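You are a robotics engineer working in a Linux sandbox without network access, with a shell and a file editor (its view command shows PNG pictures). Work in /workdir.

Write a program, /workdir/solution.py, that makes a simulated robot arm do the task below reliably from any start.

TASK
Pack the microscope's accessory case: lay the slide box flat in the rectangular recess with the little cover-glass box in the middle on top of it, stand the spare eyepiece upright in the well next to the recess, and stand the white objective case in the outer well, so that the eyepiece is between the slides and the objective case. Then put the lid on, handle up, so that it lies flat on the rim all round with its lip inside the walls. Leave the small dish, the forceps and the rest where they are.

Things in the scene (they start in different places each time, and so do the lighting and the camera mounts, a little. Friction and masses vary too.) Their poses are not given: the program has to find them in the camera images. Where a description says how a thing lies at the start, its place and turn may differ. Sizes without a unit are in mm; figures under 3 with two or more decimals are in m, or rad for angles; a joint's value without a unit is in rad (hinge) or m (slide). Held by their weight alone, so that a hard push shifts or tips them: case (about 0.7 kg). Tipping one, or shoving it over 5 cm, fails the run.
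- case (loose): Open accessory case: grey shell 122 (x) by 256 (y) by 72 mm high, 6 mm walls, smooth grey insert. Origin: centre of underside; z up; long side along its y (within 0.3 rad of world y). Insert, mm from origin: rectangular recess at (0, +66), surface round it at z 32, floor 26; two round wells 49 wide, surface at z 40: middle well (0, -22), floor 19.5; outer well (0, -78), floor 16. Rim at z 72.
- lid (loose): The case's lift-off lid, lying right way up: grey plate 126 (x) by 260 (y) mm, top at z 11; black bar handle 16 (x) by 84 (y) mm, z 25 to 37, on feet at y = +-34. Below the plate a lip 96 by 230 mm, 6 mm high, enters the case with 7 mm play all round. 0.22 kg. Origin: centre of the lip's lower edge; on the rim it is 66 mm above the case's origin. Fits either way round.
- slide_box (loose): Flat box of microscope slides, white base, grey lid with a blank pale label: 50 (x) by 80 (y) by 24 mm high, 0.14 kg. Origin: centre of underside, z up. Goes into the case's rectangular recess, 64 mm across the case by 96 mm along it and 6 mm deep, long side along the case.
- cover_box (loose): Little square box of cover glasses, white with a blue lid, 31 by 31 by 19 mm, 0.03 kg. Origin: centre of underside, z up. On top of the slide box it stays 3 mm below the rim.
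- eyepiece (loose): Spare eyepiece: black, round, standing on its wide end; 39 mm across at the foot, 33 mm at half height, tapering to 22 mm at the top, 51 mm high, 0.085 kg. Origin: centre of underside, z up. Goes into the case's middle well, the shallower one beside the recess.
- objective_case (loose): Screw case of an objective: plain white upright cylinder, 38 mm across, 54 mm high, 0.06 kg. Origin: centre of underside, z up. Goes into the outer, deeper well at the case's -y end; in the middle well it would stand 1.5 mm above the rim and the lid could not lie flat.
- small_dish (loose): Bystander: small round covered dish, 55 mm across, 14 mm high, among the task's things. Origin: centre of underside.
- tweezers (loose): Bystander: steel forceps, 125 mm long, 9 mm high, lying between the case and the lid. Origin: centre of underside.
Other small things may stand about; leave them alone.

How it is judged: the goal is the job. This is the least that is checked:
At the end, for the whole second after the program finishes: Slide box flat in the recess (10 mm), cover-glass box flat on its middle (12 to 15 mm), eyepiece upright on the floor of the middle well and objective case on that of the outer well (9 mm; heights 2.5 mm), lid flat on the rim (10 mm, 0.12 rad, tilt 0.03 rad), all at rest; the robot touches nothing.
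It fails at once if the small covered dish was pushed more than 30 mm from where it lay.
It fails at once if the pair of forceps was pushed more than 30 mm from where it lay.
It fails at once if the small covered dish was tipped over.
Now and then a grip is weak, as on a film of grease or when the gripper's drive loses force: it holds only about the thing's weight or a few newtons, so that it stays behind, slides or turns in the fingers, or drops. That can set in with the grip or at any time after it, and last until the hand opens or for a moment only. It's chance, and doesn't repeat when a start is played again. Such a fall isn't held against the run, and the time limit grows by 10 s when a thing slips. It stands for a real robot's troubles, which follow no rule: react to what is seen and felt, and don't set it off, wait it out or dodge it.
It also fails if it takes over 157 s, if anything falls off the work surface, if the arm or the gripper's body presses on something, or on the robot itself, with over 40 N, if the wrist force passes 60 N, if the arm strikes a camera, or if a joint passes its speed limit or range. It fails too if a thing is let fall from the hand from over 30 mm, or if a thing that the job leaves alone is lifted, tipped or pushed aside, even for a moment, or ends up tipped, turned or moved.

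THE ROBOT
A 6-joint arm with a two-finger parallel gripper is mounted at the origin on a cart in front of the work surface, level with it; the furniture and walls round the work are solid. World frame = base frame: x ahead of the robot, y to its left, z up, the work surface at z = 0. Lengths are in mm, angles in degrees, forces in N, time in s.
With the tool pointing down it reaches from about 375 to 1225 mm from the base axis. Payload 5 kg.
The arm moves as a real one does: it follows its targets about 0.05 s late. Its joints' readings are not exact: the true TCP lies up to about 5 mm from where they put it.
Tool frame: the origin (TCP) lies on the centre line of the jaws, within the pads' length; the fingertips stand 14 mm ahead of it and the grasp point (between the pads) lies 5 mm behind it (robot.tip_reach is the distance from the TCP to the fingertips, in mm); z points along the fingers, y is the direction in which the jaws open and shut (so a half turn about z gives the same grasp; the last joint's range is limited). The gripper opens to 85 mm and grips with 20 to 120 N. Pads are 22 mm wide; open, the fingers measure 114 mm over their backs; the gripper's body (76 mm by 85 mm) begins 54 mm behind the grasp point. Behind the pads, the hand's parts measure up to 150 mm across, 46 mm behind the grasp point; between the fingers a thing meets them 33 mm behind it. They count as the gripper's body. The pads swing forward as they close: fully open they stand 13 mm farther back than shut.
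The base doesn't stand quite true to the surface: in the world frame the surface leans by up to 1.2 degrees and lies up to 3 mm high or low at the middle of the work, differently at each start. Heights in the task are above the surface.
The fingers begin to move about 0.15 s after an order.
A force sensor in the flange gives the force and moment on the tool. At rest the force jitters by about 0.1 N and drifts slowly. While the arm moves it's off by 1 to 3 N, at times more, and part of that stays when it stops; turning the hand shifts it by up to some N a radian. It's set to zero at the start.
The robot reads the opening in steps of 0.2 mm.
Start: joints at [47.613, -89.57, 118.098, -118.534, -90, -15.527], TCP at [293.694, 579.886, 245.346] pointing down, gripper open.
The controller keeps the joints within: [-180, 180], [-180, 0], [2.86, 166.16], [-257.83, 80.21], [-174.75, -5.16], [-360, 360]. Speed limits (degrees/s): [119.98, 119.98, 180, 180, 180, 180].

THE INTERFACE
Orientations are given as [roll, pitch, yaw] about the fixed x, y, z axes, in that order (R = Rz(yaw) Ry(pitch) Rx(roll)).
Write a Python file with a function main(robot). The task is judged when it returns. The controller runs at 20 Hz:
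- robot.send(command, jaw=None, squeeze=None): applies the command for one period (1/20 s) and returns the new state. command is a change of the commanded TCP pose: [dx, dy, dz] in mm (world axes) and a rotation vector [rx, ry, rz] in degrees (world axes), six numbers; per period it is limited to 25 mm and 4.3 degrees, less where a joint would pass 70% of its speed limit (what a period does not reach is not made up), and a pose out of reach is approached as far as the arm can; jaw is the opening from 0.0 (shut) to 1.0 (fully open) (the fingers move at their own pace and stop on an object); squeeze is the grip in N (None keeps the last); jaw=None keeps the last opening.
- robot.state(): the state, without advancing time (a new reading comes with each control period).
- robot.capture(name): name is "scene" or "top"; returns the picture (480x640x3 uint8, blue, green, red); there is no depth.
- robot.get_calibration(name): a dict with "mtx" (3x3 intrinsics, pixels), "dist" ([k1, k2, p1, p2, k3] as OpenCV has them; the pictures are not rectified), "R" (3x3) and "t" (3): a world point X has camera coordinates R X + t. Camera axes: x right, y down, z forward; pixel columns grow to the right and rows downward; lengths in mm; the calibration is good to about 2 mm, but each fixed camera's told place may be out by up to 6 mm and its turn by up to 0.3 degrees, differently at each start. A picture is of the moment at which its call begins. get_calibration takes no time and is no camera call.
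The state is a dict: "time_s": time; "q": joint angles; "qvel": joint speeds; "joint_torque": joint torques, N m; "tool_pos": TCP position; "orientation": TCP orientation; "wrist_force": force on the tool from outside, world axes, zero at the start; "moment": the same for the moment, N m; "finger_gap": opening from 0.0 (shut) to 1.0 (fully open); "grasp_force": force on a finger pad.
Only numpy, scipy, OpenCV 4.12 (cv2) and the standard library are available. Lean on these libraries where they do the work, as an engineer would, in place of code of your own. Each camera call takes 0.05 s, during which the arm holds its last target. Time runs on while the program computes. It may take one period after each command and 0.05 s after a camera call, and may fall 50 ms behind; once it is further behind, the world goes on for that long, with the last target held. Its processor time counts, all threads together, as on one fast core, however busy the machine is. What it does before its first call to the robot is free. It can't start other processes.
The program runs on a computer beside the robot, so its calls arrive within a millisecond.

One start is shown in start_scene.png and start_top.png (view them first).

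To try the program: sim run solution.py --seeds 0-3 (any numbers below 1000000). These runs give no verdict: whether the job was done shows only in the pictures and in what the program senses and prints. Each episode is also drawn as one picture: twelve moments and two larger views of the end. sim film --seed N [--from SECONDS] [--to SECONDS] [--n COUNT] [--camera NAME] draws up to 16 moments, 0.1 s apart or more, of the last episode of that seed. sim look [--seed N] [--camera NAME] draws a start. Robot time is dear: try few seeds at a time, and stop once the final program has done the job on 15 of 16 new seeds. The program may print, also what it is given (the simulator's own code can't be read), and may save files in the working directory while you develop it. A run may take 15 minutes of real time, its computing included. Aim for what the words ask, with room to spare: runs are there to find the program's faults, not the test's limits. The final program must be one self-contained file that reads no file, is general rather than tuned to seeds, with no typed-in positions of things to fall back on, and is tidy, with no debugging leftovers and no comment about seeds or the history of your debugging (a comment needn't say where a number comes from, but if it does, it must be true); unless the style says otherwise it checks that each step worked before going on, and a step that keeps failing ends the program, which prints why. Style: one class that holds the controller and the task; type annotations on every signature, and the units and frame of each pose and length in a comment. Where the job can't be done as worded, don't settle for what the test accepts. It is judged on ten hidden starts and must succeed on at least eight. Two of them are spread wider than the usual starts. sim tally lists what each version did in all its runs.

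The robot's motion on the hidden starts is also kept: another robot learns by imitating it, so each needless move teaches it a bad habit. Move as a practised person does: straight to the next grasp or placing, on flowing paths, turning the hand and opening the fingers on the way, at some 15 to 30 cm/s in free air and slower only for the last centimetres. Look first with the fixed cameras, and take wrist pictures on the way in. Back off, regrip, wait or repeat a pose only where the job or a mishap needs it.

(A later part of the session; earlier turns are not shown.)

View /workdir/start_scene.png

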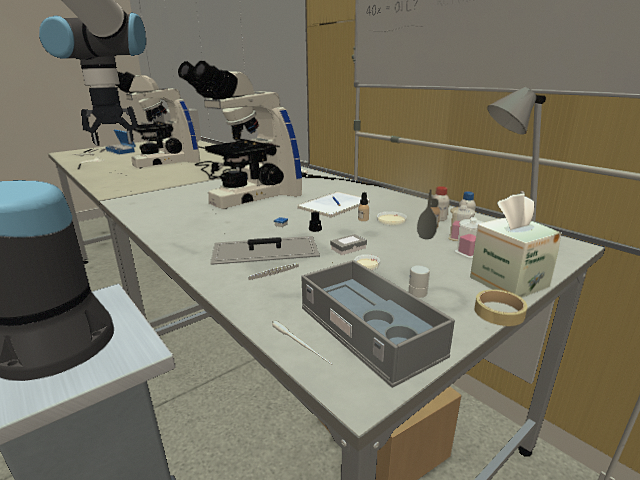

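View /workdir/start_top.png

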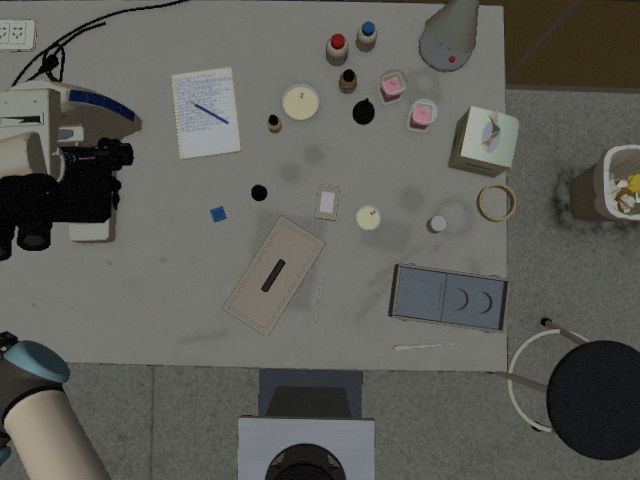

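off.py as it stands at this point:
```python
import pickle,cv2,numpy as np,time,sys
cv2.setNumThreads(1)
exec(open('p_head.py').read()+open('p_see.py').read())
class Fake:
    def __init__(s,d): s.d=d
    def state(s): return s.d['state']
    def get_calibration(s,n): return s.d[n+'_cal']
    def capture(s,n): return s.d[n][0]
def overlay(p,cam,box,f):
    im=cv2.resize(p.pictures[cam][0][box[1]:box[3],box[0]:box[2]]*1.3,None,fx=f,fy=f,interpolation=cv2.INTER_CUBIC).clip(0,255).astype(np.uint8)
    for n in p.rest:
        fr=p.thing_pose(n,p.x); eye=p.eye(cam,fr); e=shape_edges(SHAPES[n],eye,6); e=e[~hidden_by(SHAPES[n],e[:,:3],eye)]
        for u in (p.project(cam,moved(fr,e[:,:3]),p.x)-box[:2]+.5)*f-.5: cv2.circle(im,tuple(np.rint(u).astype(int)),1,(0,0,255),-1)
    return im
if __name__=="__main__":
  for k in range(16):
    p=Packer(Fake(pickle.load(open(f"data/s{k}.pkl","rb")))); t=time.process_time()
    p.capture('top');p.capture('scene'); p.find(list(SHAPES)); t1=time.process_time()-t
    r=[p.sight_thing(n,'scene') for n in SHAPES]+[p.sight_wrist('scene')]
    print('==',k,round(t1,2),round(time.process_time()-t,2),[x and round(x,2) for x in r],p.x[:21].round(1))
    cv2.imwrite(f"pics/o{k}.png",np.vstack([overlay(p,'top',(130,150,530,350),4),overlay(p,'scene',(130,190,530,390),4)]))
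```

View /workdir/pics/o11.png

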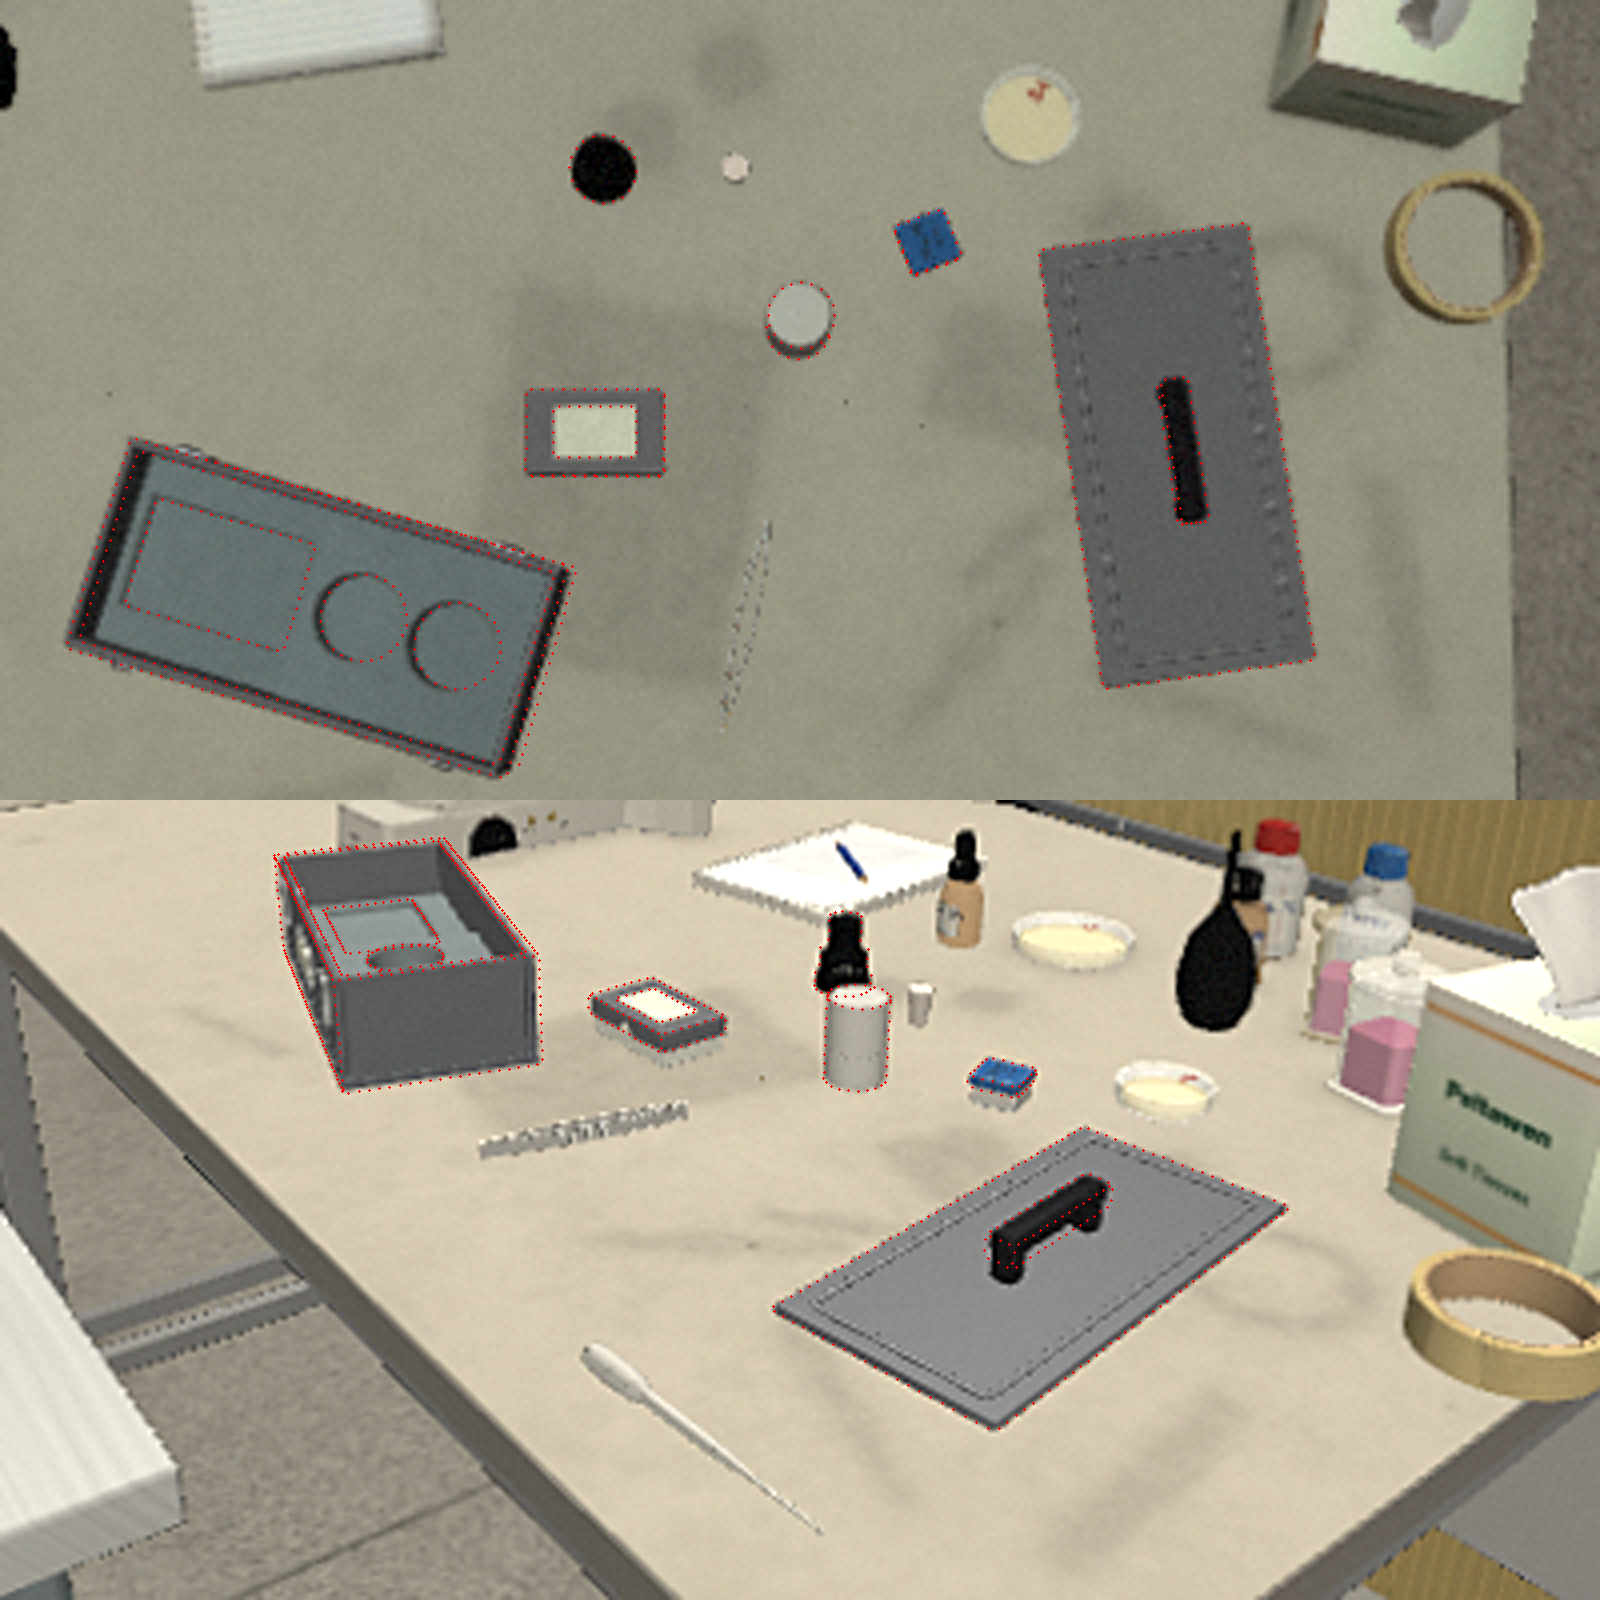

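```bash
cd /workdir; cat > tune.py <<'E'
import off,pickle,numpy as np,copy,glob
from off import *
off.print=lambda *a:None
P=[]
for k in range(16):
    p=Packer(Fake(pickle.load(open(f"data/s{k}.pkl","rb")))); p.capture('top');p.capture('scene'); p.find(list(SHAPES))
    [p.sight_thing(n,'scene') for n in SHAPES]; P.append(p)
def sc(name):
    r=[]
    for p in P:
        x,c=p.x.copy(),p.covariance.copy(); o=[]
        for cam in('top','scene'):
            p.x=x.copy(); p.assume(name,p.place_of(name)); o.append(p.sight_thing(name,cam,2) or np.nan)
        p.x,p.covariance=x,c; r.append(o)
    return np.nanmean(r,0).round(3)
def scan(name,key,i,j,vals):
    L=SHAPES[name][key]; best=[]
    for v in vals:
        t=list(L[i]);t[j]=v;L[i]=tuple(t); best.append((sc(name),v))
    print(name,key,i,j,[(v,*map(float,s)) for s,v in best]); t[j]=max(best,key=lambda b:b[0].sum())[1];L[i]=tuple(t)
SHAPES['case']['walls']=[(3,250,0,70,-57,0),(3,250,0,70,57,0),(116,3,0,70,0,-124),(116,3,0,70,0,124)]
scan('case','boxes',0,0,[118,119,120,121,122]);scan('case','boxes',0,1,[252,253,254,255,256]);scan('case','boxes',0,3,[70,71,72,73])
scan('case','frames',0,0,[108,109,110,111,112]);scan('case','frames',0,1,[242,243,244,245,246])
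scan('slide box','frames',0,0,[29,30,31,32,33]);scan('slide box','frames',0,1,[46,47,48,49,50]);scan('slide box','boxes',0,2,[9,10,11,12,13,14])
scan('slide box','boxes',0,0,[49,50,51,52]);scan('slide box','boxes',0,1,[79,80,81,82])
scan('cover box','boxes',0,2,[9,10,11,12,13,14])
scan('lid','frames',0,2,[7,8,9,10,11,12]);scan('lid','frames',0,0,[124,125,126,127,128])
scan('eyepiece','drums',0,0,[18,18.5,19,19.5,20]);scan('eyepiece','drums',0,2,[6,8,10,12,14]);scan('eyepiece','drums',1,0,[15.5,16,16.5,17]);scan('eyepiece','drums',1,2,[27,29,31,33]);scan('eyepiece','drums',2,0,[10,11,12])
scan('objective case','drums',0,0,[17.5,18,18.5,19,19.5])
E
OMP_NUM_THREADS=1 python3 tune.py
cat > tune2.py <<'E'
import off,pickle,numpy as np,copy,glob
from off import *
off.print=lambda *a:None
d=pickle.load(open(sorted(glob.glob("data/fly*"))[0],"rb"))
p=Packer(Fake(pickle.load(open(f"data/s3.pkl","rb")))); p.capture('top');p.capture('scene'); p.find(list(SHAPES))
[p.sight_thing(n,'scene') for n in SHAPES]; x,c=p.x.copy(),p.covariance.copy()
def run(v=False):
    p.x,p.covariance=x.copy(),c.copy(); r={'top':[],'scene':[]}
    for n,s,i in d['shots']:
        p.pictures[n]=(i.astype(np.float32),s['q']); r[n].append(p.sight_wrist(n))
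        if v:
            T=np.linalg.inv(surface_pose(p.x))@link_poses(s['q']+p.x[JOINTS])[5]
            print(n,round(r[n][-1],2),(T[:3,3]-s['tool_pos']).round(1),p.place_of('slide box').round(1),p.x[12:21].round(2))
    return np.mean(r['top'][1:]).round(3),np.mean(r['scene']).round(3)
run(True)
for it in range(2):
 for k,vals in dict(CAP_RADIUS=[44,45,45.5,46,46.5,47],CAP_SHOULDER=[318,322,326,330],CAP_HEM=[296,300,303,306,310],CAP_SLANT=[-19,10,15,19,23],BAND_RADIUS=[44,44.5,45,45.5,46],BAND_TOP=[205,206,207,208,209,210,211],MOUNT_RADIUS=[36,37,37.5,38,39]).items():
    b=[]
    for v in vals: setattr(off,k,v); b.append((v,*map(float,run())))
    print(k,b); setattr(off,k,max(b,key=lambda t:t[1]+t[2])[0])
run(True)
E
OMP_NUM_THREADS=1 python3 tune2.py
```

```text
case boxes 0 0 [(118, 0.736, 0.725), (119, 0.734, 0.739), (120, 0.725, 0.754), (121, 0.716, 0.761), (122, 0.705, 0.758)]
case boxes 0 1 [(252, 0.715, 0.759), (253, 0.714, 0.761), (254, 0.714, 0.762), (255, 0.718, 0.76), (256, 0.725, 0.754)]
case boxes 0 3 [(70, 0.737, 0.761), (71, 0.735, 0.762), (72, 0.725, 0.754), (73, 0.72, 0.724)]
case frames 0 0 [(108, 0.728, 0.744), (109, 0.74, 0.754), (110, 0.737, 0.761), (111, 0.715, 0.759), (112, 0.698, 0.75)]
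case frames 0 1 [(242, 0.731, 0.752), (243, 0.734, 0.755), (244, 0.737, 0.761), (245, 0.726, 0.763), (246, 0.72, 0.761)]
slide box frames 0 0 [(29, 0.794, 0.868), (30, 0.801, 0.873), (31, 0.795, 0.872), (32, 0.782, 0.866), (33, 0.763, 0.859)]
slide box frames 0 1 [(46, 0.788, 0.867), (47, 0.797, 0.871), (48, 0.801, 0.873), (49, 0.796, 0.873), (50, 0.788, 0.87)]
slide box boxes 0 2 [(9, 0.815, 0.798), (10, 0.81, 0.839), (11, 0.804, 0.865), (12, 0.801, 0.873), (13, 0.799, 0.861), (14, 0.796, 0.831)]
slide box boxes 0 0 [(49, 0.781, 0.87), (50, 0.801, 0.873), (51, 0.819, 0.868), (52, 0.829, 0.856)]
slide box boxes 0 1 [(79, 0.813, 0.869), (80, 0.819, 0.868), (81, 0.827, 0.867), (82, 0.832, 0.859)]
cover box boxes 0 2 [(9, 0.92, 0.702), (10, 0.926, 0.727), (11, 0.931, 0.758), (12, 0.935, 0.803), (13, 0.939, 0.856), (14, 0.943, 0.883)]
lid frames 0 2 [(7, 0.798, 0.641), (8, 0.803, 0.659), (9, 0.807, 0.692), (10, 0.811, 0.722), (11, 0.817, 0.747), (12, 0.823, 0.759)]
lid frames 0 0 [(124, 0.775, 0.727), (125, 0.801, 0.743), (126, 0.823, 0.759), (127, 0.842, 0.762), (128, 0.859, 0.748)]
eyepiece drums 0 0 [(18, 0.899, 0.923), (18.5, 0.96, 0.92), (19, 0.946, 0.906), (19.5, 0.869, 0.881), (20, 0.736, 0.847)]
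eyepiece drums 0 2 [(6, 0.928, 0.916), (8, 0.943, 0.919), (10, 0.953, 0.922), (12, 0.96, 0.92), (14, 0.961, 0.922)]
eyepiece drums 1 0 [(15.5, 0.96, 0.903), (16, 0.96, 0.916), (16.5, 0.961, 0.922), (17, 0.962, 0.911)]
eyepiece drums 1 2 [(27, 0.96, 0.936), (29, 0.96, 0.934), (31, 0.961, 0.922), (33, 0.961, 0.903)]
eyepiece drums 2 0 [(10, 0.958, 0.902), (11, 0.96, 0.936), (12, 0.959, 0.908)]
objective case drums 0 0 [(17.5, 0.903, 0.765), (18, 0.896, 0.812), (18.5, 0.827, 0.841), (19, 0.746, 0.848), (19.5, 0.763, 0.825)]
top 0.0 [4.7 1.9 3.4] [630.1  52.2   0.   44.1] [ 0.    0.    0.    0.    0.    0.   -1.36  0.36 -1.07]
scene 0.75 [4.6 1.9 5.4] [630.6  51.8   0.   44.1] [ 0.02 -0.03 -0.02 -0.    0.01  0.   -2.33  0.31 -1.06]
top 0.58 [4.2 1.  5.1] [632.1  53.4   0.   44. ] [-0.02 -0.08  0.04 -0.01 -0.01  0.   -2.1   0.28 -1.13]
scene 0.8 [4.9 1.6 6.1] [631.8  54.    0.   44. ] [ 0.   -0.06 -0.03 -0.04 -0.01  0.   -2.93  0.37 -1.12]
top 0.57 [3.  1.  4.3] [631.7  53.8   0.   44. ] [ 0.02 -0.06 -0.01 -0.05 -0.02  0.   -3.07  0.34 -1.13]
scene 0.67 [3.3 1.1 4.8] [631.3  54.2   0.   44. ] [ 0.03 -0.09 -0.03 -0.07 -0.01  0.   -3.23  0.38 -1.09]
top 0.51 [2.8 1.2 2.2] [631.7  54.1   0.   43.9] [ 0.05 -0.05 -0.02 -0.08 -0.03  0.   -3.52  0.34 -1.12]
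scene 0.75 [2.8 1.1 2.9] [631.3  54.3   0.   44. ] [ 0.05 -0.1  -0.02 -0.08 -0.03  0.   -3.59  0.35 -1.06]
top 0.49 [2.7 1.1 3.9] [631.1  54.2   0.   43.9] [ 0.07 -0.1  -0.   -0.09 -0.04  0.   -3.57  0.32 -1.06]
scene 0.73 [3.  1.  4.1] [631.   54.5   0.   43.9] [ 0.07 -0.12 -0.02 -0.1  -0.04  0.   -3.27  0.34 -1.05]
top 0.5 [3. 1. 4.] [631.   54.4   0.   43.9] [ 0.08 -0.12 -0.02 -0.1  -0.04  0.   -3.24  0.33 -1.04]
scene 0.74 [3.2 1.  4.1] [631.   54.5   0.   43.9] [ 0.08 -0.13 -0.03 -0.11 -0.04  0.   -3.12  0.34 -1.04]
top 0.51 [3.3 0.8 7. ] [630.5  54.3   0.   43.9] [ 0.07 -0.18  0.01 -0.11 -0.03  0.   -2.8   0.32 -1.01]
scene 0.72 [3.9 1.  7.4] [630.7  54.6   0.   43.9] [ 0.09 -0.17 -0.02 -0.14 -0.01  0.   -2.77  0.37 -1.04]
top 0.54 [3.1 1.1 7.1] [630.6  54.7   0.   43.9] [ 0.09 -0.18  0.01 -0.15 -0.01  0.   -2.89  0.37 -1.06]
scene 0.72 [3.2 1.1 7.3] [630.7  54.6   0.   43.9] [ 0.09 -0.16  0.   -0.17  0.    0.   -3.13  0.38 -1.07]
top 0.55 [3.1 1.2 7.3] [630.6  54.7   0.   43.9] [ 0.09 -0.16  0.02 -0.18  0.    0.   -3.22  0.39 -1.08]
scene 0.72 [3.2 1.2 7.4] [630.7  54.6   0.   43.9] [ 0.1  -0.15  0.01 -0.19  0.01  0.   -3.32  0.39 -1.08]
CAP_RADIUS [(44, 0.466, 0.733), (45, 0.531, 0.732), (45.5, 0.515, 0.736), (46, 0.497, 0.742), (46.5, 0.456, 0.743), (47, 0.419, 0.744)]
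CAP_SHOULDER [(318, 0.584, 0.735), (322, 0.57, 0.735), (326, 0.531, 0.732), (330, 0.477, 0.737)]
CAP_HEM [(296, 0.569, 0.739), (300, 0.591, 0.737), (303, 0.584, 0.735), (306, 0.578, 0.735), (310, 0.552, 0.735)]
CAP_SLANT [(-19, 0.457, 0.733), (10, 0.525, 0.737), (15, 0.559, 0.738), (19, 0.591, 0.737), (23, 0.608, 0.736)]
BAND_RADIUS [(44, 0.606, 0.722), (44.5, 0.608, 0.737), (45, 0.608, 0.736), (45.5, 0.609, 0.728), (46, 0.61, 0.71)]
BAND_TOP [(205, 0.607, 0.684), (206, 0.603, 0.744), (207, 0.603, 0.758), (208, 0.608, 0.737), (209, 0.61, 0.676), (210, 0.615, 0.62), (211, 0.615, 0.586)]
MOUNT_RADIUS [(36, 0.609, 0.725), (37, 0.606, 0.757), (37.5, 0.603, 0.758), (38, 0.607, 0.745), (39, 0.61, 0.707)]
CAP_RADIUS [(44, 0.456, 0.759), (45, 0.606, 0.757), (45.5, 0.632, 0.755), (46, 0.598, 0.76), (46.5, 0.512, 0.762), (47, 0.455, 0.765)]
CAP_SHOULDER [(318, 0.632, 0.755), (322, 0.58, 0.756), (326, 0.52, 0.759), (330, 0.491, 0.764)]
CAP_HEM [(296, 0.598, 0.76), (300, 0.632, 0.755), (303, 0.645, 0.757), (306, 0.64, 0.755), (310, 0.608, 0.755)]
CAP_SLANT [(-19, 0.473, 0.759), (10, 0.533, 0.762), (15, 0.575, 0.759), (19, 0.615, 0.757), (23, 0.645, 0.757)]
BAND_RADIUS [(44, 0.645, 0.747), (44.5, 0.645, 0.757), (45, 0.645, 0.753), (45.5, 0.647, 0.741), (46, 0.648, 0.724)]
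BAND_TOP [(205, 0.643, 0.677), (206, 0.644, 0.739), (207, 0.645, 0.757), (208, 0.646, 0.735), (209, 0.65, 0.679), (210, 0.653, 0.619), (211, 0.659, 0.585)]
MOUNT_RADIUS [(36, 0.646, 0.726), (37, 0.645, 0.757), (37.5, 0.645, 0.758), (38, 0.645, 0.746), (39, 0.647, 0.705)]
top 0.0 [4.7 1.9 3.4] [630.1  52.2   0.   44.1] [ 0.    0.    0.    0.    0.    0.   -1.36  0.36 -1.07]
scene 0.75 [4.7 1.8 5.9] [630.6  51.9   0.   44.1] [ 0.02 -0.03 -0.02 -0.    0.    0.   -2.53  0.29 -1.06]
top 0.63 [4.5 1.2 5.4] [631.9  52.7   0.   44.1] [-0.01 -0.1   0.02 -0.02 -0.01  0.   -2.12  0.31 -1.17]
scene 0.8 [5.3 1.8 6.5] [631.5  53.5   0.   44. ] [ 0.01 -0.07 -0.06 -0.05 -0.02  0.   -2.85  0.4  -1.17]
top 0.62 [3.6 1.1 4.6] [631.4  53.4   0.   44. ] [ 0.03 -0.07 -0.04 -0.06 -0.02  0.   -2.94  0.38 -1.18]
scene 0.71 [3.8 1.2 5.2] [630.9  53.8   0.   44. ] [ 0.03 -0.11 -0.06 -0.07 -0.02  0.   -3.2   0.43 -1.13]
top 0.68 [3.3 1.1 2.5] [631.5  53.7   0.   44. ] [ 0.05 -0.06 -0.05 -0.08 -0.04  0.   -3.61  0.38 -1.16]
scene 0.77 [3.2 1.  3.2] [631.2  53.9   0.   44. ] [ 0.04 -0.11 -0.05 -0.09 -0.04  0.   -3.72  0.4  -1.1 ]
top 0.63 [3.  1.  4.4] [630.8  53.7   0.   44. ] [ 0.07 -0.12 -0.02 -0.1  -0.04  0.   -3.7   0.35 -1.09]
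scene 0.77 [3.2 0.9 4.5] [630.7  54.    0.   43.9] [ 0.07 -0.14 -0.03 -0.11 -0.04  0.   -3.4   0.38 -1.08]
top 0.67 [3.2 1.  4.4] [630.7  54.    0.   43.9] [ 0.07 -0.14 -0.03 -0.11 -0.05  0.   -3.38  0.36 -1.08]
scene 0.79 [3.3 1.  4.5] [630.6  54.1   0.   43.9] [ 0.07 -0.14 -0.03 -0.11 -0.04  0.   -3.27  0.37 -1.08]
top 0.66 [3.4 0.8 7.5] [630.2  53.9   0.   44. ] [ 0.07 -0.18  0.   -0.11 -0.04  0.   -3.06  0.35 -1.06]
scene 0.78 [3.9 1.  7.9] [630.3  54.2   0.   44. ] [ 0.09 -0.18 -0.02 -0.13 -0.02  0.   -3.01  0.4  -1.09]
top 0.63 [3.2 1.  7.5] [630.3  54.3   0.   44. ] [ 0.09 -0.18  0.   -0.14 -0.02  0.   -3.14  0.41 -1.1 ]
scene 0.72 [3.2 1.  7.6] [630.4  54.3   0.   44. ] [ 0.09 -0.16  0.01 -0.16 -0.02  0.   -3.41  0.41 -1.11]
top 0.64 [3.1 1.1 7.6] [630.3  54.3   0.   44. ] [ 0.09 -0.16  0.02 -0.17 -0.02  0.   -3.48  0.41 -1.12]
scene 0.73 [3.2 1.1 7.7] [630.4  54.3   0.   44. ] [ 0.09 -0.15  0.02 -0.18 -0.01  0.   -3.57  0.42 -1.13]
```

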